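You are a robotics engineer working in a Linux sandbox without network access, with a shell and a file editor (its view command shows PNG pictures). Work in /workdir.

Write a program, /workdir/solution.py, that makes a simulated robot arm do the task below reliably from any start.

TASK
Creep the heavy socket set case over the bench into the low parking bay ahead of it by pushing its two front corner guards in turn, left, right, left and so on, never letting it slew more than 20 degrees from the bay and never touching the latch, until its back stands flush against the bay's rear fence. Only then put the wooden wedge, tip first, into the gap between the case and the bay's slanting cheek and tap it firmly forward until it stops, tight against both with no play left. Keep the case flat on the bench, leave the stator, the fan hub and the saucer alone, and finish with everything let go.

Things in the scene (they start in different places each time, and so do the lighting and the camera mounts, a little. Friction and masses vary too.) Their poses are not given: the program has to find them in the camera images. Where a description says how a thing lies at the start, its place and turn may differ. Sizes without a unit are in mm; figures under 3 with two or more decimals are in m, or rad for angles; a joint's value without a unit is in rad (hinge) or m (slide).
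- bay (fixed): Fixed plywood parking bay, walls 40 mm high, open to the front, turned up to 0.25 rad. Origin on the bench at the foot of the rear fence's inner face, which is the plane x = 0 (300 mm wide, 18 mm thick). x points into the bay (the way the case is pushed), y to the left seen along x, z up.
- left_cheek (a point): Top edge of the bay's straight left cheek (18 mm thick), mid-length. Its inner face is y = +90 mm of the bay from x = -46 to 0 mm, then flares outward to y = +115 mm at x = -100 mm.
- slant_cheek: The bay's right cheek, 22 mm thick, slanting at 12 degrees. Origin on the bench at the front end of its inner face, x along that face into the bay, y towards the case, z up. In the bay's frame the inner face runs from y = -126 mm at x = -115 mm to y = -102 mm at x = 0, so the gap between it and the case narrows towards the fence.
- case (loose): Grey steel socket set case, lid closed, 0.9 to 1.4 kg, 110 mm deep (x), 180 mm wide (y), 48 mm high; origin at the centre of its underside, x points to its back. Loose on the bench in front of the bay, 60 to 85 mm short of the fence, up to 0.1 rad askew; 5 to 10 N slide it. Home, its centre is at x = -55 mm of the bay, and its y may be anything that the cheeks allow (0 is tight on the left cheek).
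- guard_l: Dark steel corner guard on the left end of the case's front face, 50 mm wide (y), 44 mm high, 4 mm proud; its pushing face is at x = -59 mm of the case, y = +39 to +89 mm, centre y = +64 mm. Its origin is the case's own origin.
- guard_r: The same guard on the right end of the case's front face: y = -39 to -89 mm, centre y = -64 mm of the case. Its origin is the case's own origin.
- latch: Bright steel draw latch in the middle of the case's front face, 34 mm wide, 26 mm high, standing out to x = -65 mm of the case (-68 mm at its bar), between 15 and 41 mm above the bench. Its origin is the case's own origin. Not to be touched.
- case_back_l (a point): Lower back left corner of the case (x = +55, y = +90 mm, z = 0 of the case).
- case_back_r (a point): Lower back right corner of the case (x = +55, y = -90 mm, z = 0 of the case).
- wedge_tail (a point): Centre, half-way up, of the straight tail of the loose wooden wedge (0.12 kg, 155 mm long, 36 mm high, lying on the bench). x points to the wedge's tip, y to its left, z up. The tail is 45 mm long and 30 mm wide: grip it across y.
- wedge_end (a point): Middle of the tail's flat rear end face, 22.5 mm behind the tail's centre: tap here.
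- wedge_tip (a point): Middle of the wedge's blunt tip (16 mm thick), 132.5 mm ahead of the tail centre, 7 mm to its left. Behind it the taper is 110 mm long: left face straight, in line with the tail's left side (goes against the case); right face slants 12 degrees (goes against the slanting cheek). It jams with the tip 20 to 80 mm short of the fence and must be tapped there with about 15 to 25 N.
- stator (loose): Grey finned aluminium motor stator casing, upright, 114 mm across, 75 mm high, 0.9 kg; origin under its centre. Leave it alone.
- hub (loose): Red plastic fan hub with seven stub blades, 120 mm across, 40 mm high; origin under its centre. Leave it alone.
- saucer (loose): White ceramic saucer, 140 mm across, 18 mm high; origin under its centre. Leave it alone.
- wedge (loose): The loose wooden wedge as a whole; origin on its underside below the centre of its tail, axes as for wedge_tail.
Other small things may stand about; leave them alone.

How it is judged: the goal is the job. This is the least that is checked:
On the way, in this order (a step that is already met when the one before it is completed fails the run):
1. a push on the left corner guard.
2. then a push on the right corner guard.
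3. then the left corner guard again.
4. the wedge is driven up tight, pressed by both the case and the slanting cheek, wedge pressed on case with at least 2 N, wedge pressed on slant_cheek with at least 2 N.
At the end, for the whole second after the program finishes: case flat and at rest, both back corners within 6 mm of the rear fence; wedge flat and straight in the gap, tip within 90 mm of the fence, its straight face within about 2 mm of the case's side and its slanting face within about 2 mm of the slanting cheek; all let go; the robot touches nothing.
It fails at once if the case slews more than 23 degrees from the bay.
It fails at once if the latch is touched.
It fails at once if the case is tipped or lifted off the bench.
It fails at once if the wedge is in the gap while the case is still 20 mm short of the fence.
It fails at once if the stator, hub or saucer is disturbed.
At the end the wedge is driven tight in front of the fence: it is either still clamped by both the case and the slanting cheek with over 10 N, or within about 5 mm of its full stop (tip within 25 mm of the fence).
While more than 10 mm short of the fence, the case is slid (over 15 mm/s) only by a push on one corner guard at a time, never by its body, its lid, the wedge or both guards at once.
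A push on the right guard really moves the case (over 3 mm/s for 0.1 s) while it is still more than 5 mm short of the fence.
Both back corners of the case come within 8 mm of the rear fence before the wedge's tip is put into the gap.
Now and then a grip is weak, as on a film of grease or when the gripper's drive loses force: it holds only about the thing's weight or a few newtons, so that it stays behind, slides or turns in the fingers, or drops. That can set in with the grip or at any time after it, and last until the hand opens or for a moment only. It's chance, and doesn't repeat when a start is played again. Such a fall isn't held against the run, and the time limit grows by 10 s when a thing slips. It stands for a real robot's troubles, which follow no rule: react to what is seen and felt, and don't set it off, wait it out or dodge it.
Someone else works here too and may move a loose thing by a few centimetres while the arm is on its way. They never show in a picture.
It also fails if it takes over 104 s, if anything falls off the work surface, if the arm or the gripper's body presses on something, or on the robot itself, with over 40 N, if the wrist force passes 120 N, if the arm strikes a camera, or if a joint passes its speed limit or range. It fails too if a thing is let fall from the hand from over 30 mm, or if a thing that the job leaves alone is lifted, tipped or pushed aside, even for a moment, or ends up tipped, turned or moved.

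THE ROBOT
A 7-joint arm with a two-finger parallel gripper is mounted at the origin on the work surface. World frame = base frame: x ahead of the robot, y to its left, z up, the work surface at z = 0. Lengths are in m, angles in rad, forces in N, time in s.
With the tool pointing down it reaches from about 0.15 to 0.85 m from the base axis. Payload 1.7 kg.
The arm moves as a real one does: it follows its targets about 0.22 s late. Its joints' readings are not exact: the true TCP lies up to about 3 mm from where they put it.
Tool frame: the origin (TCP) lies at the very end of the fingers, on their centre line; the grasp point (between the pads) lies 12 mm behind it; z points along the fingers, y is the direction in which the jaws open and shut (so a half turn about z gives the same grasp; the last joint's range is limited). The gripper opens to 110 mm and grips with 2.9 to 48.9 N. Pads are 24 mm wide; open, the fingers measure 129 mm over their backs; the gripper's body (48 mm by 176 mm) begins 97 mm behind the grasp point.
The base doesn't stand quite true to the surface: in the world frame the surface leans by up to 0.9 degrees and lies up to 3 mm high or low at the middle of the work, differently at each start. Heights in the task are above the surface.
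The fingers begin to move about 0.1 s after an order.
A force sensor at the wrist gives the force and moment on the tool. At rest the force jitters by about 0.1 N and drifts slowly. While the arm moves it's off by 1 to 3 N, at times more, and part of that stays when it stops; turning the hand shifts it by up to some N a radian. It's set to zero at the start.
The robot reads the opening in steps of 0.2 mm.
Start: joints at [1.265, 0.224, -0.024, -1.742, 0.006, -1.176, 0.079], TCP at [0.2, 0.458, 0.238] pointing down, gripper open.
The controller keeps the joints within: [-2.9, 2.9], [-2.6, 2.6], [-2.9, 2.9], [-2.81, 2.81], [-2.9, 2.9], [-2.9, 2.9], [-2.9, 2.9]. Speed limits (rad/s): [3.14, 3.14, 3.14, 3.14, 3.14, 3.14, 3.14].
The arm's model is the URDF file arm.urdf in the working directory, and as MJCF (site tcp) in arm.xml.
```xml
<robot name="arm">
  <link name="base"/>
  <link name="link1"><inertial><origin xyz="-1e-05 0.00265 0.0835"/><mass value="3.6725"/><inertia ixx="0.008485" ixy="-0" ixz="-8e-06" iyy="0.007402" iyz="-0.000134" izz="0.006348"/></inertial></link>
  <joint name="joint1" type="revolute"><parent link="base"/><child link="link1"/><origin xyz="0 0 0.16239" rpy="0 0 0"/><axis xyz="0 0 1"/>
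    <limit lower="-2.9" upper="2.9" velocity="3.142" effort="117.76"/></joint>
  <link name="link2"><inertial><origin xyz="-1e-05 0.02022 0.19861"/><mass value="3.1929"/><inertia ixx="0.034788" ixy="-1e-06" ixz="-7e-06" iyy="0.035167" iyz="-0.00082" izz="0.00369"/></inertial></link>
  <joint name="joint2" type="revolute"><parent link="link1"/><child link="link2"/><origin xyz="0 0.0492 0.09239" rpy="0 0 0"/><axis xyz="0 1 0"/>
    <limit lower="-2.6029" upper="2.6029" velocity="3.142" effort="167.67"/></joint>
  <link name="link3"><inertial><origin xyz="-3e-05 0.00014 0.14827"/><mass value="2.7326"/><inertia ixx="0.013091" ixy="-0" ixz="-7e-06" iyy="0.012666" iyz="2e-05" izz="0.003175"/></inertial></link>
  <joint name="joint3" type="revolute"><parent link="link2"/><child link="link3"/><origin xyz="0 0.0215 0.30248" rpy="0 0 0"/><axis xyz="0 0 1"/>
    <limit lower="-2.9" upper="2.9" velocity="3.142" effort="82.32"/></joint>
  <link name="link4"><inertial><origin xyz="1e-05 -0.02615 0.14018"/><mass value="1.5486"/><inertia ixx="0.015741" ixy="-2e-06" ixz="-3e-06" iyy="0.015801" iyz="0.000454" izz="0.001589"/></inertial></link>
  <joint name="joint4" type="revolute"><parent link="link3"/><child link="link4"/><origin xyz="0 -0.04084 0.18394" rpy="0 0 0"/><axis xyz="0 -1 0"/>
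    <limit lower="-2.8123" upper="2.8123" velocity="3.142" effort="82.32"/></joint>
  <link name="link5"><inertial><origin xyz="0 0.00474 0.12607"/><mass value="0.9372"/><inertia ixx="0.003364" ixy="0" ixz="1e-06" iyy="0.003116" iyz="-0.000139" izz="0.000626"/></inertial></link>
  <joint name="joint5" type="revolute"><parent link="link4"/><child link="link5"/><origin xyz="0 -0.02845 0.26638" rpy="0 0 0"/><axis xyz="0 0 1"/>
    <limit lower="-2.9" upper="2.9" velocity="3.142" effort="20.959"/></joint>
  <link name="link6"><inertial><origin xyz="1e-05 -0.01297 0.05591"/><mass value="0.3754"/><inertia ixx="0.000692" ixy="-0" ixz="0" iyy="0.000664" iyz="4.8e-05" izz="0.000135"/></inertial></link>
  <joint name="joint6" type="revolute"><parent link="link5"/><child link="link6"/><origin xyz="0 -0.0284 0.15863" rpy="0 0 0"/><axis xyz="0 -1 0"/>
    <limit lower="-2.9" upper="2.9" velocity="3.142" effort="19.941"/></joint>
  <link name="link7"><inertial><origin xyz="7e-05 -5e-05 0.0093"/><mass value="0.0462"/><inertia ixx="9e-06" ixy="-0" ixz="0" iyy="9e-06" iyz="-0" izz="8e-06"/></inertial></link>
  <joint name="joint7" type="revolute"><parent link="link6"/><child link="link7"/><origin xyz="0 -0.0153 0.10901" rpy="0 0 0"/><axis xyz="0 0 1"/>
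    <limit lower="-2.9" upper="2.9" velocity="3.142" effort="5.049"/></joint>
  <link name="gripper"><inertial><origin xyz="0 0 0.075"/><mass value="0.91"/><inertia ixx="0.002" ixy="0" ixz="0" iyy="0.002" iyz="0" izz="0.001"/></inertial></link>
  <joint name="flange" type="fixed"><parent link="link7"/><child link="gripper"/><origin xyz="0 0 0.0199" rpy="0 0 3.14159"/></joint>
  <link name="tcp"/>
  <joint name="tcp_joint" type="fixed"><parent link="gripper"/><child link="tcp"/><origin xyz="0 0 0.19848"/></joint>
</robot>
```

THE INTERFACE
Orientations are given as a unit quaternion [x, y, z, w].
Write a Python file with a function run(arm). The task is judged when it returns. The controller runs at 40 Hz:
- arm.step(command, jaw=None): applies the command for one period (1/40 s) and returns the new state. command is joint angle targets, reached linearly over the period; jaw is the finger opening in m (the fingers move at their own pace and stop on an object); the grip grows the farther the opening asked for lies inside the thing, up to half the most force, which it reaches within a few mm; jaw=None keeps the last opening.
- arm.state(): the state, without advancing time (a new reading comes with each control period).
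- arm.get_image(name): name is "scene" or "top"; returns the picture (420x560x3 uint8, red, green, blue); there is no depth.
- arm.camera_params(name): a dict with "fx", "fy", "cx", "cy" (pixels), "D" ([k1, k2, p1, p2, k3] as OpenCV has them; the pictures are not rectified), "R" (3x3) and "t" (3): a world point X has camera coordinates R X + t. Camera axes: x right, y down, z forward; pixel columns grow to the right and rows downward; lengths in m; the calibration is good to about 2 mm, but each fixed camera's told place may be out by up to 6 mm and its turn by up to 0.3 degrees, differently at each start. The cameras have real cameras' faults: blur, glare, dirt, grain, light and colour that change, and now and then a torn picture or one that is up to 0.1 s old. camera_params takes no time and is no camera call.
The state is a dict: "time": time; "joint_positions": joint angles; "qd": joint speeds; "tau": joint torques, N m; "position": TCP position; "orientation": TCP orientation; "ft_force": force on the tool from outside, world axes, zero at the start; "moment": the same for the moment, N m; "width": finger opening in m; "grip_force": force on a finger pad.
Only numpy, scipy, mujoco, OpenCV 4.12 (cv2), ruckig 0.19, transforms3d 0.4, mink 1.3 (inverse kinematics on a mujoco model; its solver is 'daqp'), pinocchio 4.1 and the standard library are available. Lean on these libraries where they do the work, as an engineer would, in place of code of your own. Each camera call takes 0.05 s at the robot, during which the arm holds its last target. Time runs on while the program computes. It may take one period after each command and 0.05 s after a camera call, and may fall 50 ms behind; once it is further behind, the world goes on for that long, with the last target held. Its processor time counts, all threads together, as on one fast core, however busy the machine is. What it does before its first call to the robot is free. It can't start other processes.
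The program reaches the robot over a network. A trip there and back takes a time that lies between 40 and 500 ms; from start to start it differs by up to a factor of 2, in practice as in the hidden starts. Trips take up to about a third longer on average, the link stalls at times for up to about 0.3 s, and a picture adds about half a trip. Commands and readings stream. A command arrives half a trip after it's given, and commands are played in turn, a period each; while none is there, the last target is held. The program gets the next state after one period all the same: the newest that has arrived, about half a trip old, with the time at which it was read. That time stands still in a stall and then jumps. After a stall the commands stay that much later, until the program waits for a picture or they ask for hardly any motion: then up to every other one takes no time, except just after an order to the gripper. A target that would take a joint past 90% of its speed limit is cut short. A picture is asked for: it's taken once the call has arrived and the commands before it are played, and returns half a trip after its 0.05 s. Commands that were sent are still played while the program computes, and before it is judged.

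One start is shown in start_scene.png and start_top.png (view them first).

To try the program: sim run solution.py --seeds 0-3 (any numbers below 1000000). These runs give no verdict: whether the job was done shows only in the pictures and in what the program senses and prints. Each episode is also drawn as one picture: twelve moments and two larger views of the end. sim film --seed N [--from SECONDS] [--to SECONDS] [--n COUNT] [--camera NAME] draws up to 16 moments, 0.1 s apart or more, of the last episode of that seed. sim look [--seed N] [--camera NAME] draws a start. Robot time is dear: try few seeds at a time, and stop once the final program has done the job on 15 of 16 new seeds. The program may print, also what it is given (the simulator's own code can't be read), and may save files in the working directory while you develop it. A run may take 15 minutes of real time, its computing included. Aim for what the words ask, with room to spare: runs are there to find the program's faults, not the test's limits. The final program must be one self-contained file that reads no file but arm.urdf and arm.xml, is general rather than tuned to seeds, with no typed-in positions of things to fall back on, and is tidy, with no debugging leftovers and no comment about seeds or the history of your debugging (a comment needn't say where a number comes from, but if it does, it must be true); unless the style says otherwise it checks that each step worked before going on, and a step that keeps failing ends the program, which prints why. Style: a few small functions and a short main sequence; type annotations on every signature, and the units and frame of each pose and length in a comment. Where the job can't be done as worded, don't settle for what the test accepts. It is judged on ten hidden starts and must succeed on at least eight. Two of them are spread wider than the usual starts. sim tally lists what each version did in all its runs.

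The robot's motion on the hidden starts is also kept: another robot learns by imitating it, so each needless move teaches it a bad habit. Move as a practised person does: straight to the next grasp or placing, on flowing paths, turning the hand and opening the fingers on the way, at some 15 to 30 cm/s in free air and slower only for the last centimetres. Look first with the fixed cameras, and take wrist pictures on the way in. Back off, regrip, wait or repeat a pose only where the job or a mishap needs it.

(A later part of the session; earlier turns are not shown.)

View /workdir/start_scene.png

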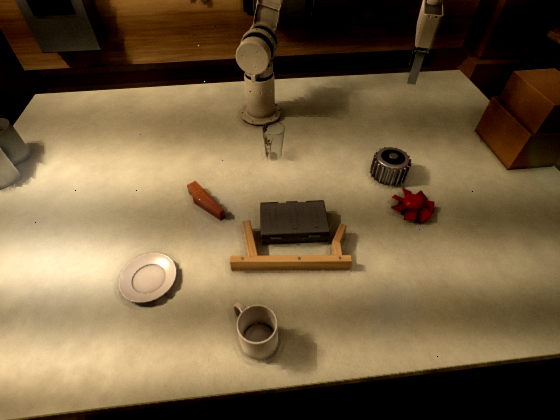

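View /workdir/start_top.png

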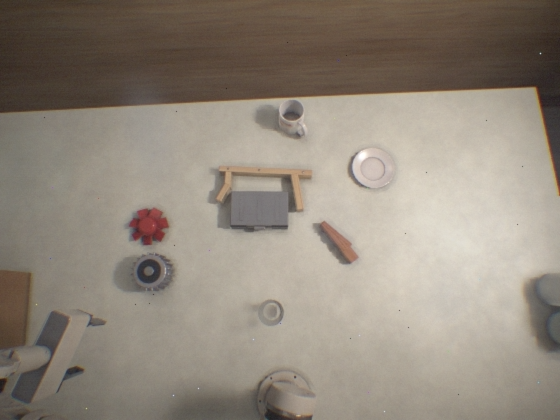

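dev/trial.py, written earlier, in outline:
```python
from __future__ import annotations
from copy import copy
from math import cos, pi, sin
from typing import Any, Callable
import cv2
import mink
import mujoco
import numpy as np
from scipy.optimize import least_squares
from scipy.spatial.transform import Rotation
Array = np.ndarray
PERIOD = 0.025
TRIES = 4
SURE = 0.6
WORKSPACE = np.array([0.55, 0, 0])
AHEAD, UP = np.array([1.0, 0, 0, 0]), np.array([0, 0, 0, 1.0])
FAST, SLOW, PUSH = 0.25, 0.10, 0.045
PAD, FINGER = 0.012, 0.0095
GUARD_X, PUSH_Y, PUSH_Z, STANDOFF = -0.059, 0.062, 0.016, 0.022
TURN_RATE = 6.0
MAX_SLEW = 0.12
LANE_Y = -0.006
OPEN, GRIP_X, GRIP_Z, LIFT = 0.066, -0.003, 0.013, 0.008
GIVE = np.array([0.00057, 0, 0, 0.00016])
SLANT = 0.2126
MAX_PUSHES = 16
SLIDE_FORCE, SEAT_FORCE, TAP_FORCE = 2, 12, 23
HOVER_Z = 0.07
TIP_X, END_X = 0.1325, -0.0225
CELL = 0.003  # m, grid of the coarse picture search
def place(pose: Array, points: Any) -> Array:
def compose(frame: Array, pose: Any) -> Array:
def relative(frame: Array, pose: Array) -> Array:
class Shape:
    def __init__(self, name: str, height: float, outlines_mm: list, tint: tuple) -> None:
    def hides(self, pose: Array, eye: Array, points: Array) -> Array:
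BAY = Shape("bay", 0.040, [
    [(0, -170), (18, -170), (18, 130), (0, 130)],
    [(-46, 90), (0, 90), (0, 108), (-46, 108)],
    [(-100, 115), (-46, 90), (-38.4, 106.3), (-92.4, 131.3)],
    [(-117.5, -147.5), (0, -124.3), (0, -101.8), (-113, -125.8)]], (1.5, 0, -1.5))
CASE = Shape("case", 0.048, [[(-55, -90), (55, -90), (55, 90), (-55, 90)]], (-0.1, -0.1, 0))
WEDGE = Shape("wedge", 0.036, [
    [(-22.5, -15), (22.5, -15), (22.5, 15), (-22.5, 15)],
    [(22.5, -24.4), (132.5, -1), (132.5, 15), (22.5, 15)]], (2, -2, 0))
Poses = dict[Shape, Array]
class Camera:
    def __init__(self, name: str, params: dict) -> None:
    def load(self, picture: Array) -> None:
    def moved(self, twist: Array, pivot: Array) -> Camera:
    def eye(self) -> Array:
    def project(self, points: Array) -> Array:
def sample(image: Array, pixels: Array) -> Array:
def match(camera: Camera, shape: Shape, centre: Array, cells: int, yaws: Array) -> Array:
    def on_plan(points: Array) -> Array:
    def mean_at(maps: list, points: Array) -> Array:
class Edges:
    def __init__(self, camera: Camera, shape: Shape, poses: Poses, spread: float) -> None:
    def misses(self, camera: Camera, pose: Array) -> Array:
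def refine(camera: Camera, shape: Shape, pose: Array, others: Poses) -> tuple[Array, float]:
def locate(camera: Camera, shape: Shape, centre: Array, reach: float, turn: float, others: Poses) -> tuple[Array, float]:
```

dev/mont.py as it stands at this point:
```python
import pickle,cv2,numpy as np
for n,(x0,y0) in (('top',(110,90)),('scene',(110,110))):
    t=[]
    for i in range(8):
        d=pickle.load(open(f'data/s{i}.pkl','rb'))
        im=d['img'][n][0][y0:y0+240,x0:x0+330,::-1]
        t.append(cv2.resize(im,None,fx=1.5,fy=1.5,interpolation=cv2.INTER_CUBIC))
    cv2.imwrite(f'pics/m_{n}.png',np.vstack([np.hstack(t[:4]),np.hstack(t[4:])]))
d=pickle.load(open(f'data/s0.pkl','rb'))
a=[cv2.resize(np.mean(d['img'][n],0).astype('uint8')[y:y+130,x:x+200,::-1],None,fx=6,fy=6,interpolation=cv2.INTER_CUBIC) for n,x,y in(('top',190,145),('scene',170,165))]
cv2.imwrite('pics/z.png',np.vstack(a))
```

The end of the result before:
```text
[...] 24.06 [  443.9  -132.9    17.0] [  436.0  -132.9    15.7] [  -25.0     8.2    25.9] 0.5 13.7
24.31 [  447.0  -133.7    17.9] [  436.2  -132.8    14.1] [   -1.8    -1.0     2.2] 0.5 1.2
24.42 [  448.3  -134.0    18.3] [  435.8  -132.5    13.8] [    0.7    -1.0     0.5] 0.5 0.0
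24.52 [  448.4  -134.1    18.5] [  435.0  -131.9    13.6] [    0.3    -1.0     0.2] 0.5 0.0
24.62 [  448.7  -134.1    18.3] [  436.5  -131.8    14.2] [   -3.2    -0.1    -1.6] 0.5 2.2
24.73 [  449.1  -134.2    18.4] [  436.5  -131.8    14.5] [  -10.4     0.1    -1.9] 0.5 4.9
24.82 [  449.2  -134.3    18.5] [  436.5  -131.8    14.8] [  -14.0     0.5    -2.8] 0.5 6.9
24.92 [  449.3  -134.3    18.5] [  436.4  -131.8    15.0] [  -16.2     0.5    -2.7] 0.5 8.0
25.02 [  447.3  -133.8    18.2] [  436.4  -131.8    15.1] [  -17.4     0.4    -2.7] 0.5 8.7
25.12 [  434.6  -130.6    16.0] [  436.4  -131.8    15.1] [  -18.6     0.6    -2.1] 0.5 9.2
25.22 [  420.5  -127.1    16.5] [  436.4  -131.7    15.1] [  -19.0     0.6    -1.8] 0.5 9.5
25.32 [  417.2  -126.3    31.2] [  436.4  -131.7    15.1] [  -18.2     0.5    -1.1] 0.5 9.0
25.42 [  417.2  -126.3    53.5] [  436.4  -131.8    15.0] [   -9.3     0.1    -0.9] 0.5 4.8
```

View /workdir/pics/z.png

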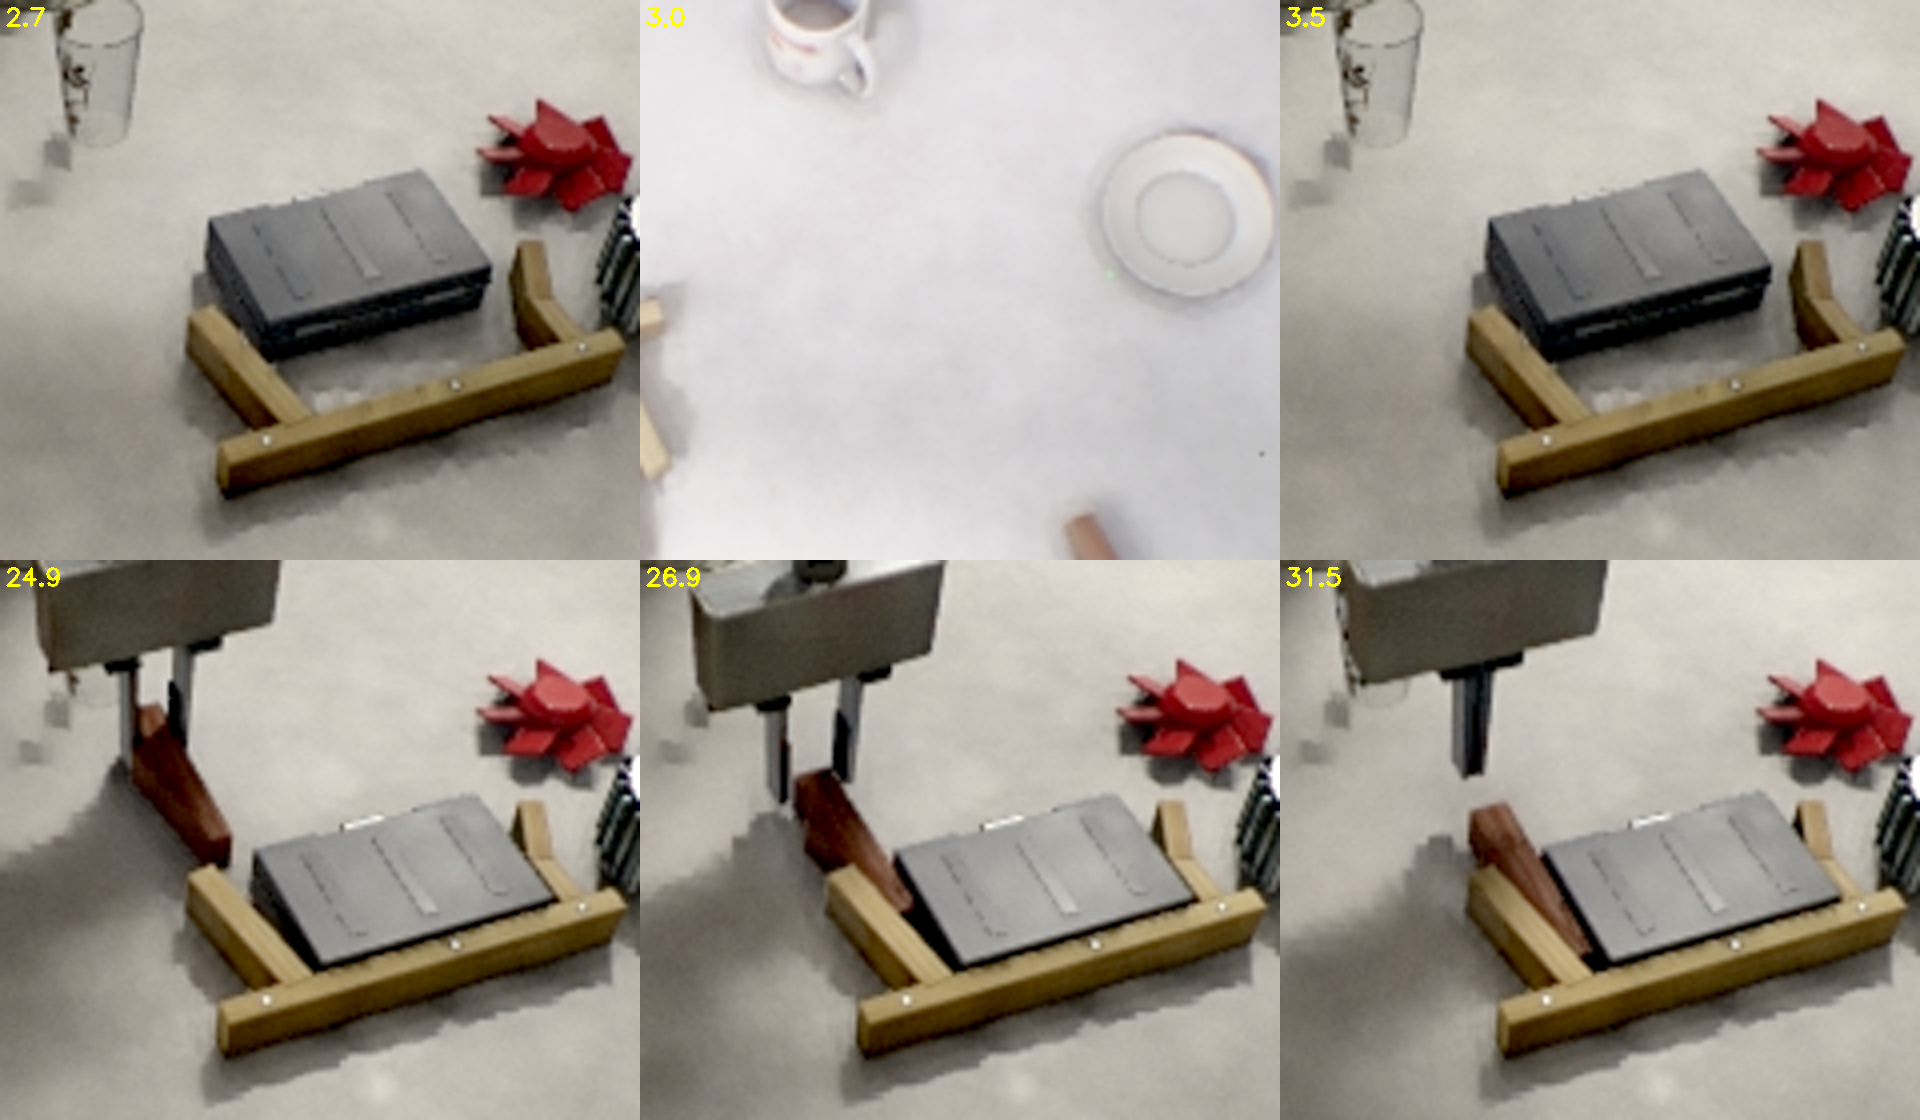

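```bash
cd /workdir; cat > dev/t3.py <<'E'
import sys,pickle,time; sys.path.insert(0,'dev')
from trial import *
np.set_printoptions(suppress=True,linewidth=200)
f=lambda p:np.round(p*[1e3,1e3,57.3],1)
d=pickle.load(open('data/r_0.01091.pkl','rb'))
c=Camera('top',d['cam']['top'])
for k in (0,2,4,6):
    c.load(d['img'][k][2]); t=time.process_time()
    b,q=locate(c,BAY,WORKSPACE,.42,.5,{}); w,q2=locate(c,WEDGE,WORKSPACE,.42,1.3,{BAY:b}); print(f(b),q,f(w),q2,time.process_time()-t)
for i in (0,1,2):
  d=pickle.load(open(f'data/s{i}.pkl','rb'))
  for n in ('top','scene'):
    im=np.mean(d['img'][n],0).astype('uint8'); c=Camera(n,d['cam'][n]); im=cv2.remap(im,*c.maps,cv2.INTER_CUBIC)
    a=np.linspace(0,6.28,16); pts=[c.project(np.c_[.23+.033*np.cos(a),.033*np.sin(a),a*0+z]) for z in(0,.11)]
    im=cv2.resize(im,None,fx=6,fy=6,interpolation=cv2.INTER_CUBIC)
    for p in np.vstack(pts): cv2.circle(im,tuple(((p+.5)*6).astype(int)),2,(255,0,0),-1)
    m=np.vstack(pts).mean(0)*6
    globals().setdefault('T',[]).append(cv2.getRectSubPix(im,(300,400),tuple(map(float,m)))[...,::-1])
cv2.imwrite('pics/z.png',np.hstack(T))
E
OMP_NUM_THREADS=1 python dev/t3.py
```

View /workdir/pics/z.png

```text
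[579.  233.7  12.8] 0.8884677234342419 [ 350.1 -269.5   13.2] 0.44722034612809275 1.313883251
[579.  233.7  12.8] 0.888736639688075 [ 349.  -270.    13.3] 0.43125170805109897 0.7057076260000001
[579.  233.7  12.8] 0.8837720332229712 [ 351.4 -269.    13.1] 0.4455819674283324 0.49761924599999974
[579.  233.7  12.8] 0.8883489832873531 [ 339.1 -280.    17.4] 0.5028318777438742 0.4960521139999994
```

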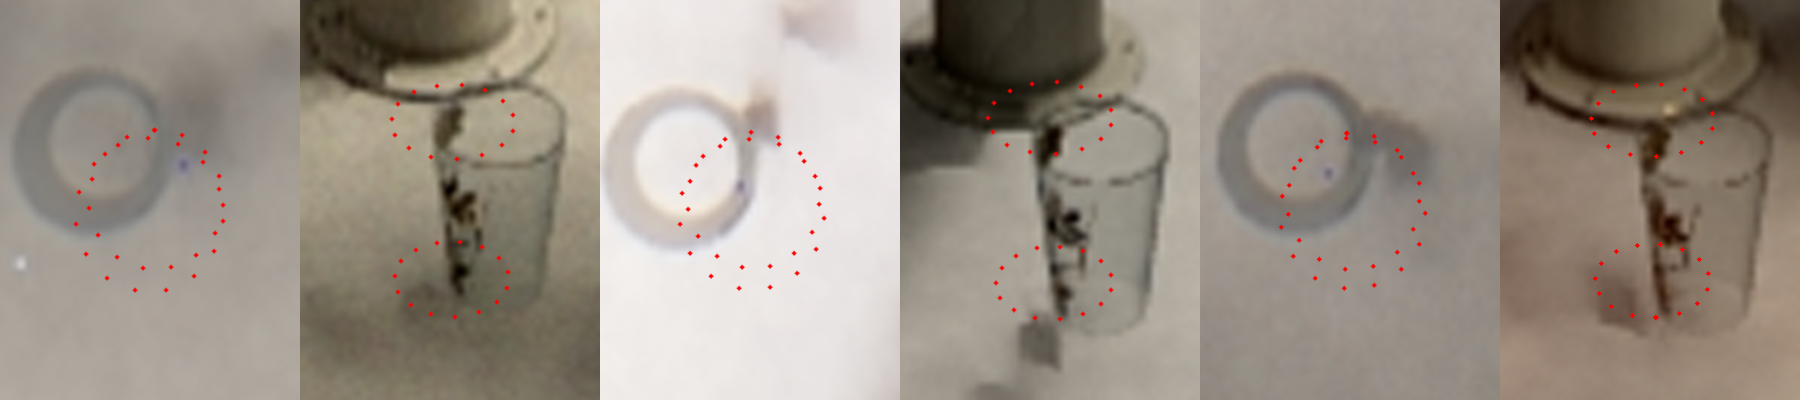

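```bash
cd /workdir; for s in $(seq 8 47); do sim look --seed $s --camera top >/dev/null; done; cat > dev/t4.py <<'E'
import sys,pickle,time; sys.path.insert(0,'dev')
from trial import *
np.set_printoptions(suppress=True,linewidth=200)
d=pickle.load(open('data/s0.pkl','rb'));c=Camera('top',d['cam']['top']);T=[]
for s in range(8,48):
    im=cv2.imread(f'pics/look_{s}.png'); c.load(im[...,::-1])
    b,q=locate(c,BAY,WORKSPACE,.42,.5,{}); im=cv2.remap(im,*c.maps,cv2.INTER_CUBIC)
    print(s,np.round(b*[1e3,1e3,57.3]),end='; ')
    p=c.project(place(b,[[-.288,-.21,0],[-.288,-.095,0]])).astype(int)
    cv2.line(im,tuple(p[0]),tuple(p[1]),(0,0,255),1); cv2.putText(im,str(s),(140,130),0,.6,(255,0,0),2)
    T.append(im[110:350,130:420])
cv2.imwrite('pics/z.png',np.vstack([np.hstack(T[i:i+7]+[T[0]*0]*(7-len(T[i:i+7]))) for i in range(0,40,7)]))
E
OMP_NUM_THREADS=1 python dev/t4.py
```

View /workdir/pics/z.png

```text
8 [705. -24.  -8.]; 9 [617. -91.   8.]; 10 [639. 133. -17.]; 11 [704.  14. -11.]; 12 [660.  51.  -7.]; 13 [721.  43. -21.]; 14 [622. 145. -13.]; 15 [635.  -4.   8.]; 16 [650.   8.  -4.]; 17 [ 635. -123.   -0.]; 18 [694.  -8. -11.]; 19 [649. -12.  -3.]; 20 [621. -62.  -6.]; 21 [613. -22.   3.]; 22 [666.  86.  -7.]; 23 [633. -13. -20.]; 24 [ 694. -106.  -14.]; 25 [686. -23.   1.]; 26 [656.  22.   3.]; 27 [632.  20.  -5.]; 28 [658. -46. -10.]; 29 [658. -24.   5.]; 30 [701. -66.  11.]; 31 [593.  71.   4.]; 32 [612. -49.   6.]; 33 [647. -73.   1.]; 34 [637.  -9.  -3.]; 35 [697. -11. -15.]; 36 [641.  -3.   8.]; 37 [650.  18.  11.]; 38 [698.  45.   6.]; 39 [708. -47.  15.]; 40 [607.  75.   5.]; 41 [606.  26.   3.]; 42 [649.  47. -14.]; 
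[ WARN:0@9.107] global loadsave.cpp:275 findDecoder imread_('pics/look_43.png'): can't open/read file: check file path/integrity
Traceback (most recent call last):
  File "/workdir/dev/t4.py", line 6, in <module>
    im=cv2.imread(f'pics/look_{s}.png'); c.load(im[...,::-1])
                                                ~~^^^^^^^^^^
TypeError: 'NoneType' object is not subscriptable
```

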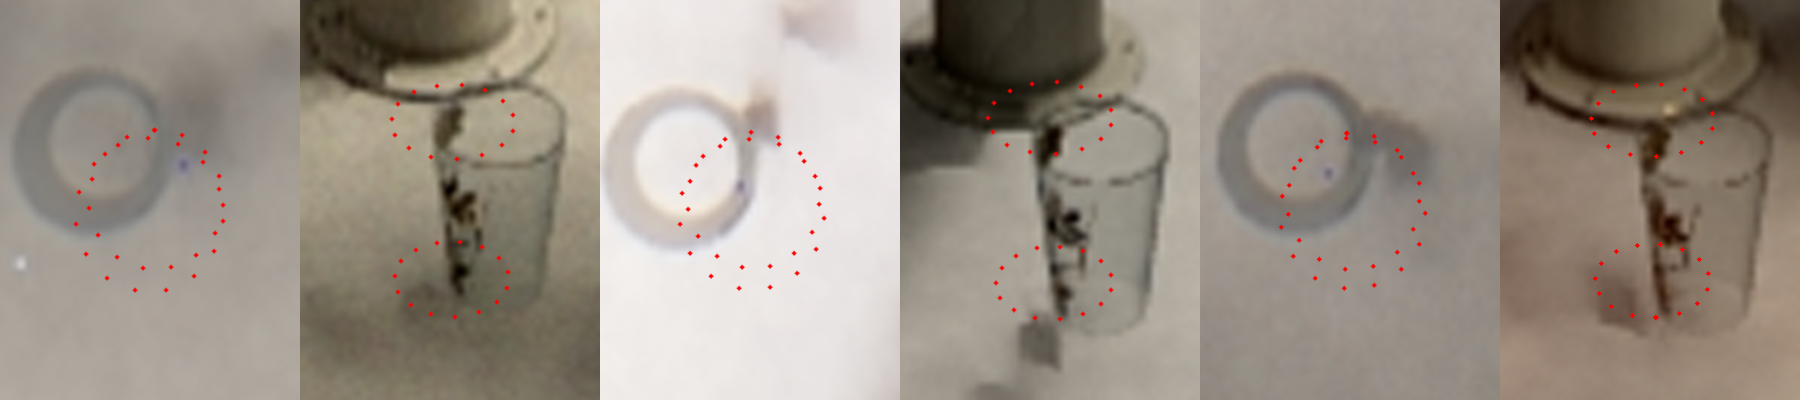

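```bash
cd /workdir; ls pics | tr '\n' ' '; sim look --seed 43 --camera top; sed -i 's/range(8,48)/range(8,43)/; s/range(0,40,7)/range(0,35,7)/' dev/t4.py; OMP_NUM_THREADS=1 python dev/t4.py >/dev/null
```

View /workdir/pics/z.png

```text
f0.png f1.png film_11_0.png film_11_1.png film_9_0.png look_1.png look_10.png look_11.png look_12.png look_13.png look_14.png look_15.png look_16.png look_17.png look_18.png look_19.png look_2.png look_20.png look_21.png look_22.png look_23.png look_24.png look_25.png look_26.png look_27.png look_28.png look_29.png look_3.png look_30.png look_31.png look_32.png look_33.png look_34.png look_35.png look_36.png look_37.png look_38.png look_39.png look_4.png look_40.png look_41.png look_42.png look_5.png look_6.png look_7.png look_8.png look_9.png m_scene.png m_top.png z.png picture: /workdir/pics/look_43.png
```

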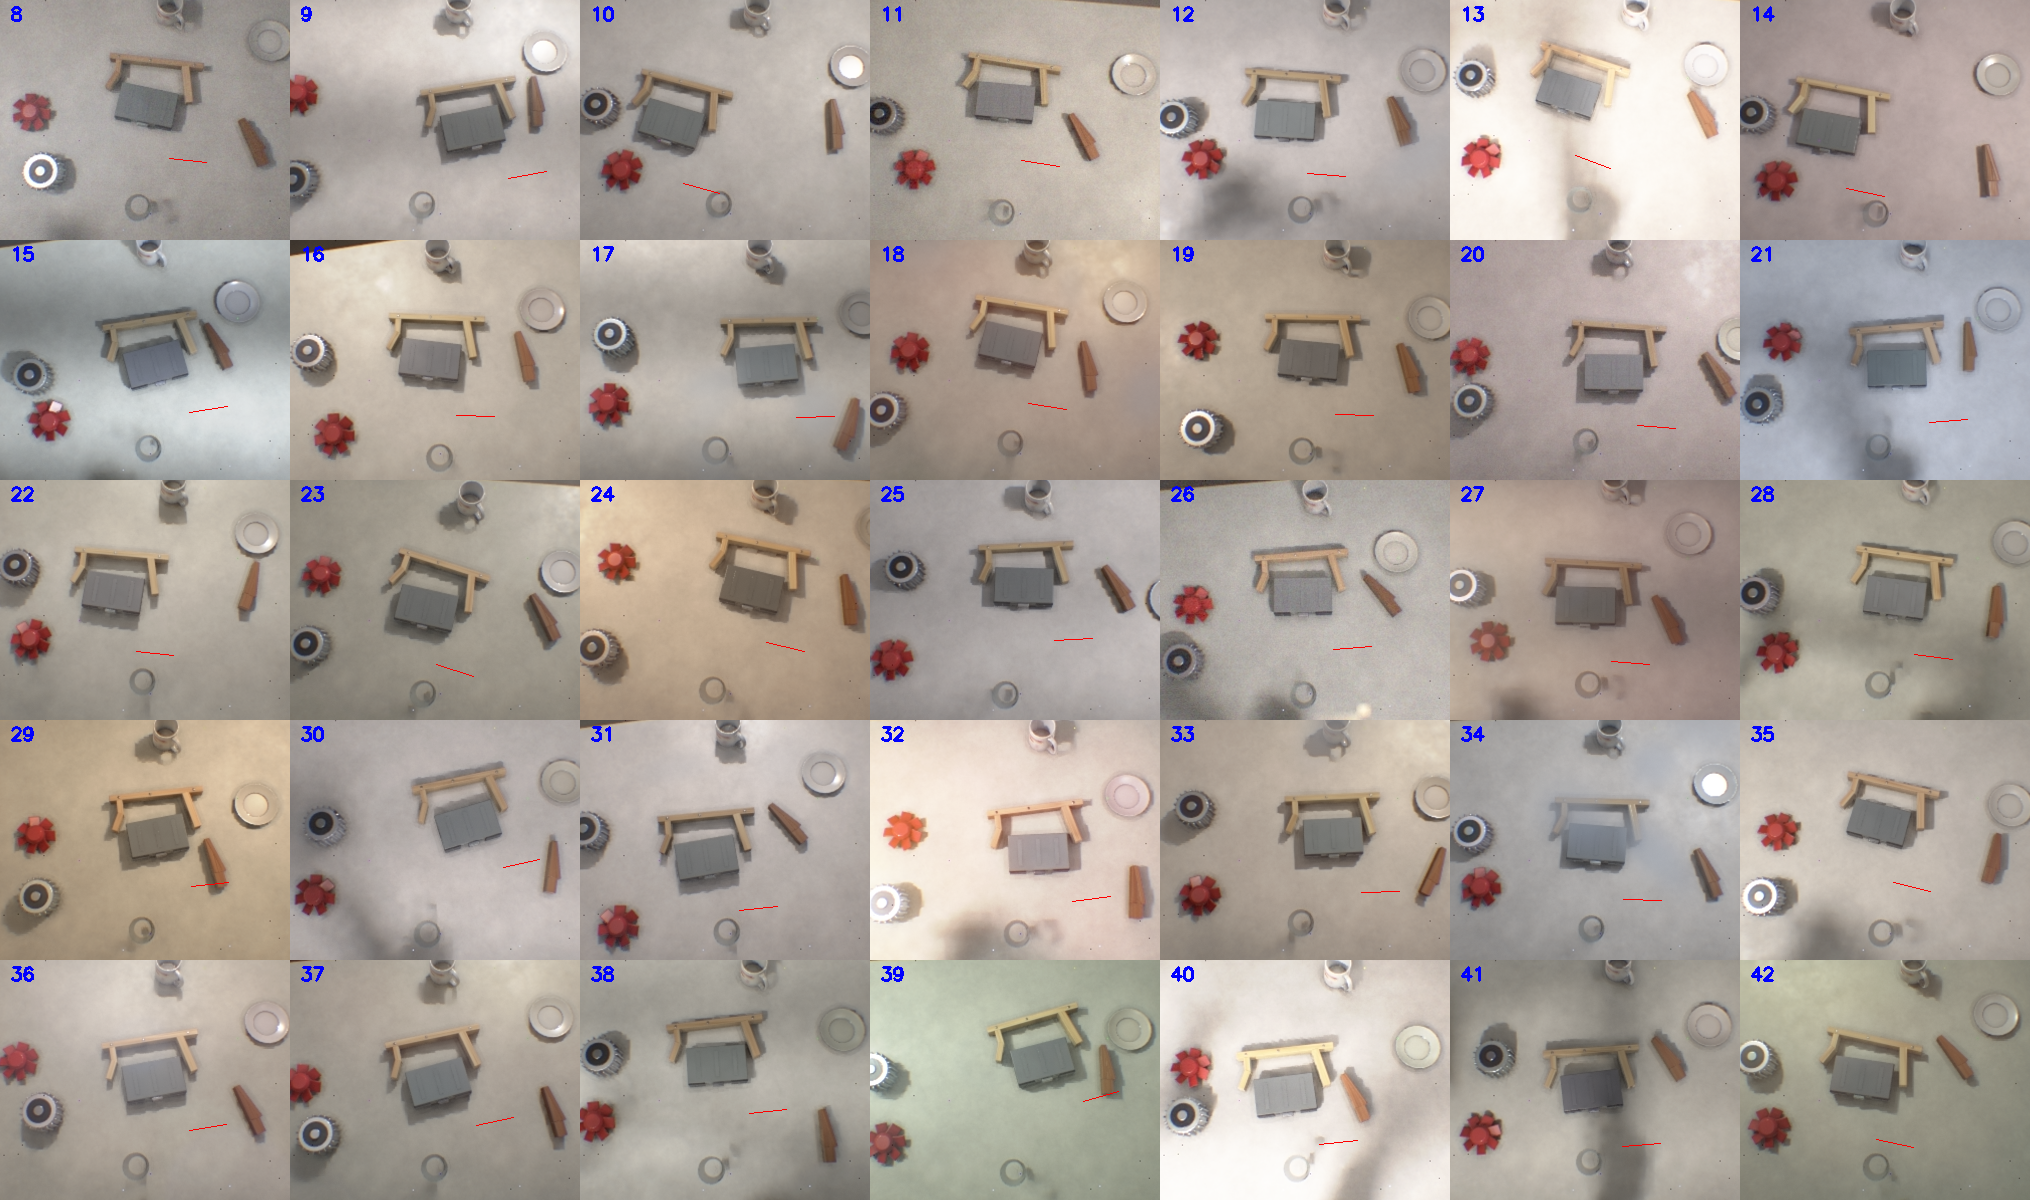

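```bash
cd /workdir; cat > dev/t5.py <<'E'
import sys,pickle,time; sys.path.insert(0,'dev')
from trial import *
ims=[pickle.load(open(f'data/s{i}.pkl','rb'))['img']['top'][0] for i in range(8)]+[cv2.imread(f'pics/look_{s}.png')[...,::-1] for s in range(8,42)]
T=[]
for s,im in enumerate(ims):
    g=cv2.GaussianBlur(np.log(cv2.medianBlur(im.astype('float32').mean(2),3)+12),(0,0),1.0)
    b=cv2.morphologyEx(g,cv2.MORPH_BLACKHAT,np.ones((11,11)))
    med=np.median(b[240:340,200:380]); b=b[230:350,190:390]
    v=cv2.cvtColor((b*2000).clip(0,255).astype('uint8'),cv2.COLOR_GRAY2BGR); v[b>0.025+2*med]=(0,0,255)
    T.append(cv2.putText(cv2.resize(v,None,fx=1.4,fy=1.4),'%d %.3f'%(s,med),(0,160),0,.5,(0,255,0),1))
cv2.imwrite('pics/z.png',np.vstack([np.hstack(T[i:i+7]) for i in range(0,42,7)]))
E
python dev/t5.py
```

View /workdir/pics/z.png

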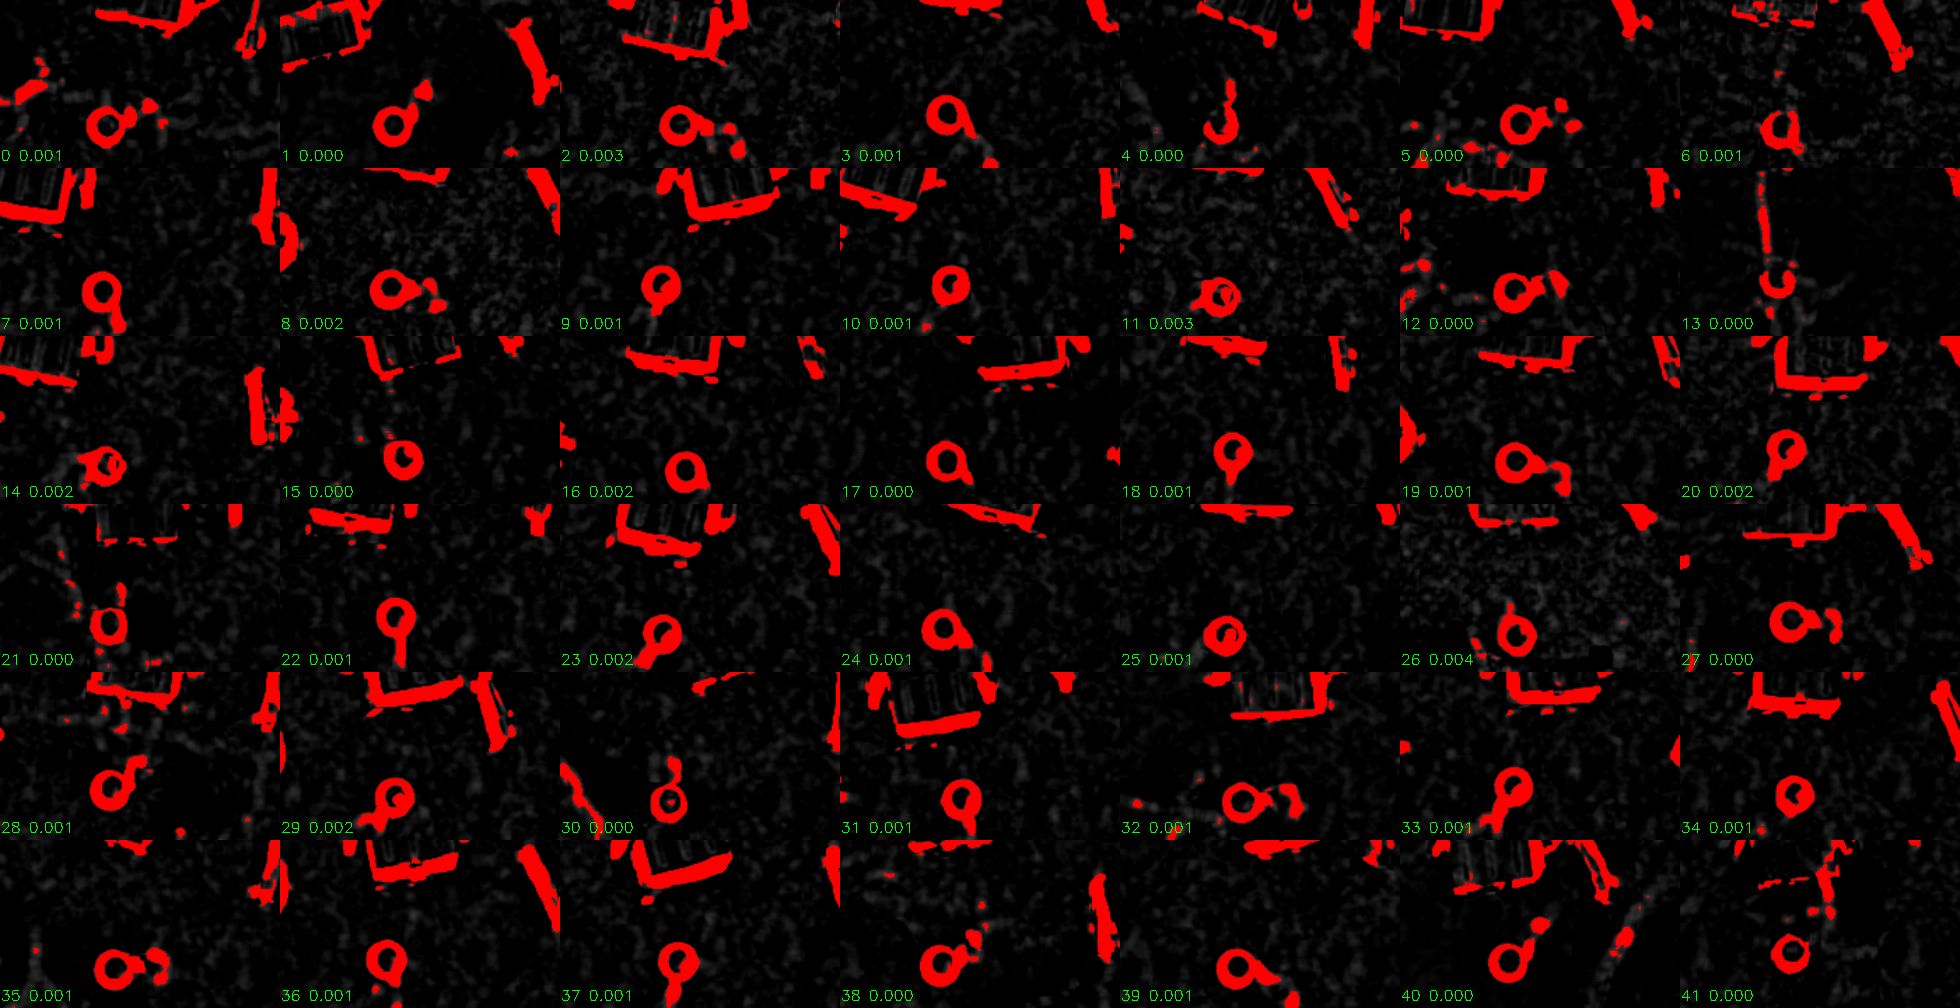

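```bash
cd /workdir; cat > dev/t6.py <<'E'
import sys,pickle,time; sys.path.insert(0,'dev')
from trial import *
np.set_printoptions(suppress=True,linewidth=200)
f=lambda p:np.round(p*[1e3,1e3,57.3],1)
d=pickle.load(open('data/r_0.01091.pkl','rb'))
class A:
    k=6
    def camera_params(s,n): return d['cam'][n]
    def get_image(s,n): s.k+=1; return d['img'][s.k-1][2]
cam,P=survey(A()); T=[]
def draw(cam,raw,s,P,Z=6):
    im=cv2.remap(raw,*cam.maps,cv2.INTER_CUBIC)[...,::-1]; im=(255*(im/255.)**.6).astype('uint8'); im=cv2.resize(im,None,fx=Z,fy=Z,interpolation=cv2.INTER_CUBIC)
    e=Edges(cam,s,P,.8); p=(cam.project(place(P[s],e.points))+.5)*Z-.5
    for q,w in zip(p,e.weights): cv2.circle(im,tuple(np.round(q).astype(int)),2,(0,255,0) if w>.25 else (0,0,255),-1)
    T.append(cv2.getRectSubPix(im,(600,500),tuple(map(float,p.mean(0))))); return e.share
print([(i,round(x[1],1)) for i,x in enumerate(d['img'])])
for k,s,p,l in ((12,CASE,[-.0706,-.0066,.03],0),(-4,WEDGE,[-.264,-.1113,-.06],.008),(-4,WEDGE,[-.262,-.117,0],.008),(-3,WEDGE,[-.1923,-.1159,.028],0),(-2,WEDGE,[-.151,-.1037,.014],0),(-2,WEDGE,[-.1525,-.105,0],0)):
    cam.load(d['img'][k][2]); v=cam.moved(np.array([0,0,0,0,0,l]),np.zeros(3)); P[s]=compose(P[BAY],p)
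    print(draw(v,d['img'][k][2],s,P), f(relative(P[BAY],refine(v,s,P[s],P)[0])))
    P[CASE]=compose(P[BAY],[-.057,-.0058 if k<-3 else 0,0])
cv2.imwrite('pics/z.png',np.vstack([np.hstack(T[:3]),np.hstack(T[3:])]))
E
OMP_NUM_THREADS=1 python dev/t6.py
```

View /workdir/pics/z.png

```text
[(0, 0.2), (1, 0.9), (2, 1.2), (3, 1.8), (4, 2.1), (5, 2.7), (6, 3.0), (7, 3.5), (8, 5.2), (9, 6.8), (10, 9.0), (11, 10.9), (12, 12.8), (13, 13.1), (14, 14.8), (15, 16.6), (16, 18.2), (17, 21.3), (18, 24.9), (19, 26.9), (20, 31.5), (21, 31.7)]
Traceback (most recent call last):
  File "/workdir/dev/t6.py", line 18, in <module>
    cam.load(d['img'][k][2]); v=cam.moved(np.array([0,0,0,0,0,l]),np.zeros(3)); P[s]=compose(P[BAY],p)
                                ~~~~~~~~~^^^^^^^^^^^^^^^^^^^^^^^^^^^^^^^^^^^^^
  File "/workdir/dev/trial.py", line 132, in moved
    view, turn = copy(self), cv2.Rodrigues(twist[:3])[0]
                             ~~~~~~~~~~~~~^^^^^^^^^^^
cv2.error: OpenCV(4.12.0) /io/opencv/modules/calib3d/src/calibration_base.cpp:151: error: (-210:Unsupported format or combination of formats) The matrices must have 32f or 64f data type in function 'Rodrigues'
```

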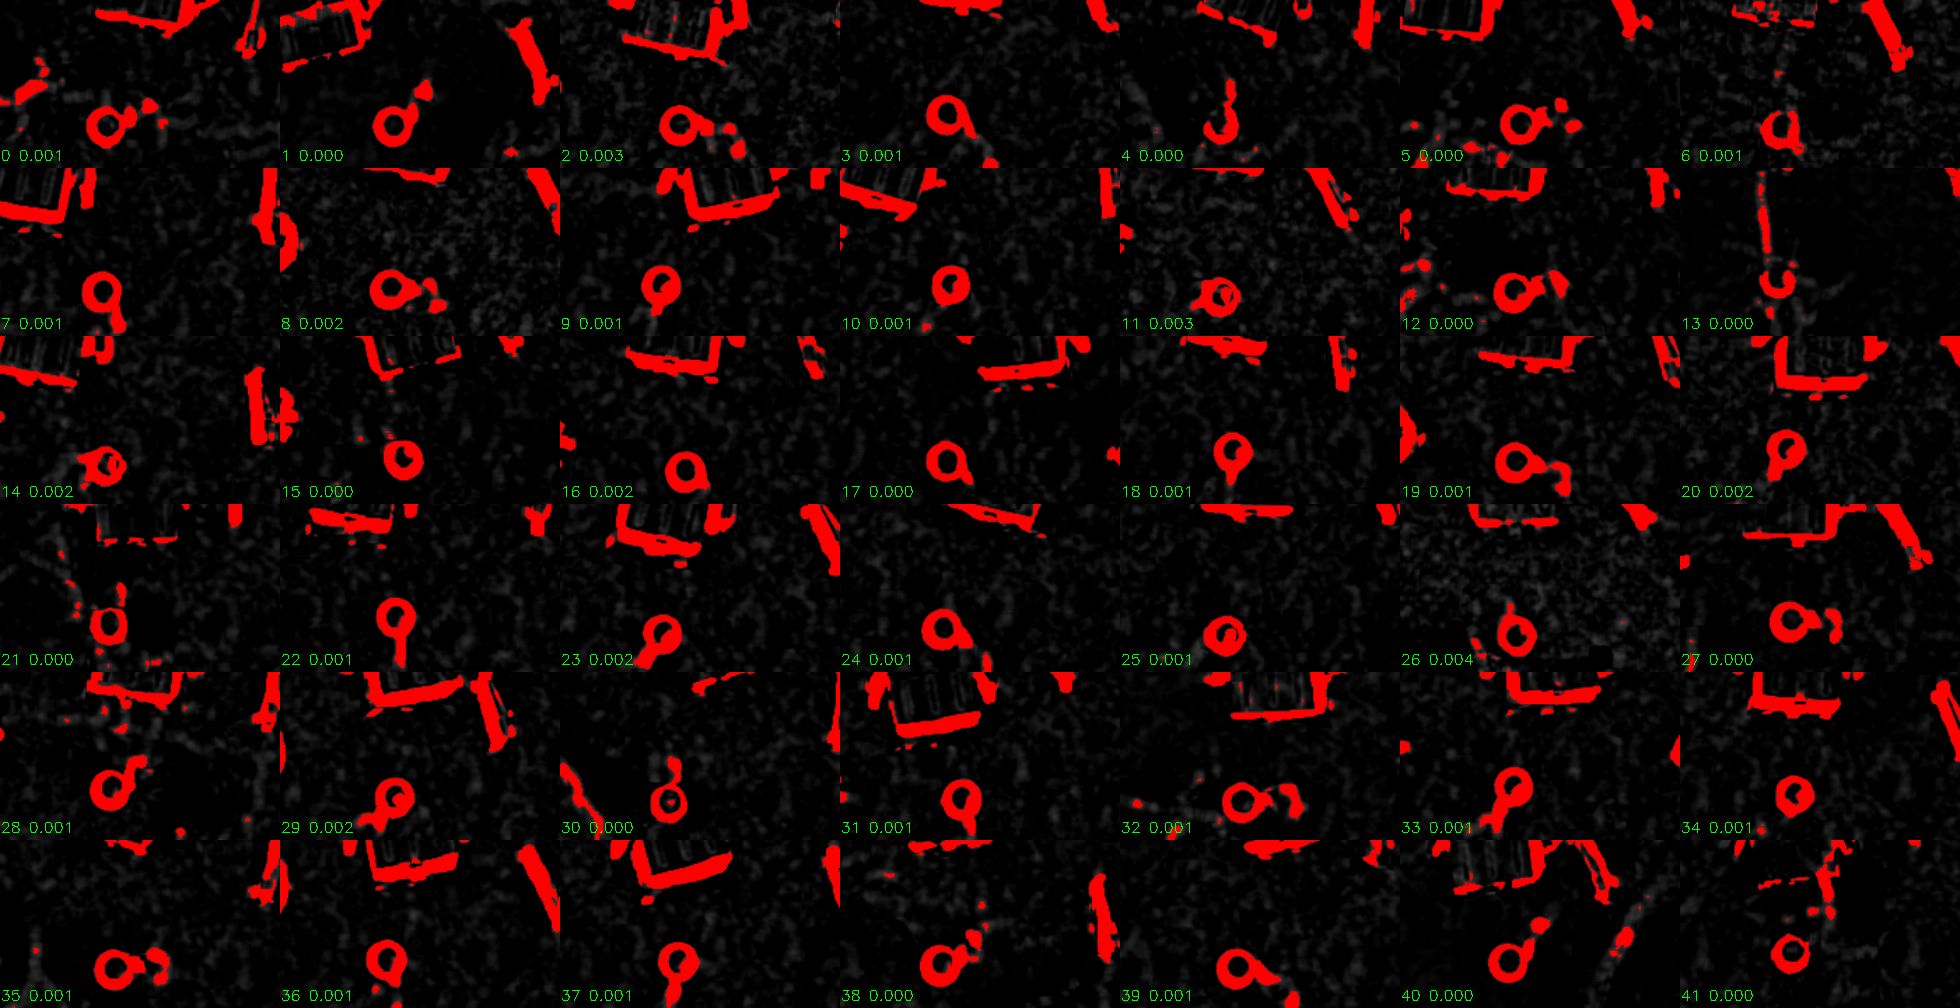

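```bash
cd /workdir; sed -i 's/0,0,0,0,0,l/0.,0,0,0,0,l/' dev/t6.py; OMP_NUM_THREADS=1 python dev/t6.py
```

View /workdir/pics/z.png

```text
[(0, 0.2), (1, 0.9), (2, 1.2), (3, 1.8), (4, 2.1), (5, 2.7), (6, 3.0), (7, 3.5), (8, 5.2), (9, 6.8), (10, 9.0), (11, 10.9), (12, 12.8), (13, 13.1), (14, 14.8), (15, 16.6), (16, 18.2), (17, 21.3), (18, 24.9), (19, 26.9), (20, 31.5), (21, 31.7)]
0.8122890814511818 [-71.5  -6.7   1.3]
0.7702312027589935 [-264.  -111.3   -3.4]
0.7121921786665184 [-265.8 -115.9   -0.6]
0.78466362917546 [-192.5 -115.8    1.7]
0.7803397296993946 [-152.8 -103.7    0.5]
0.7561784634312356 [-153.  -104.1   -1.1]
```

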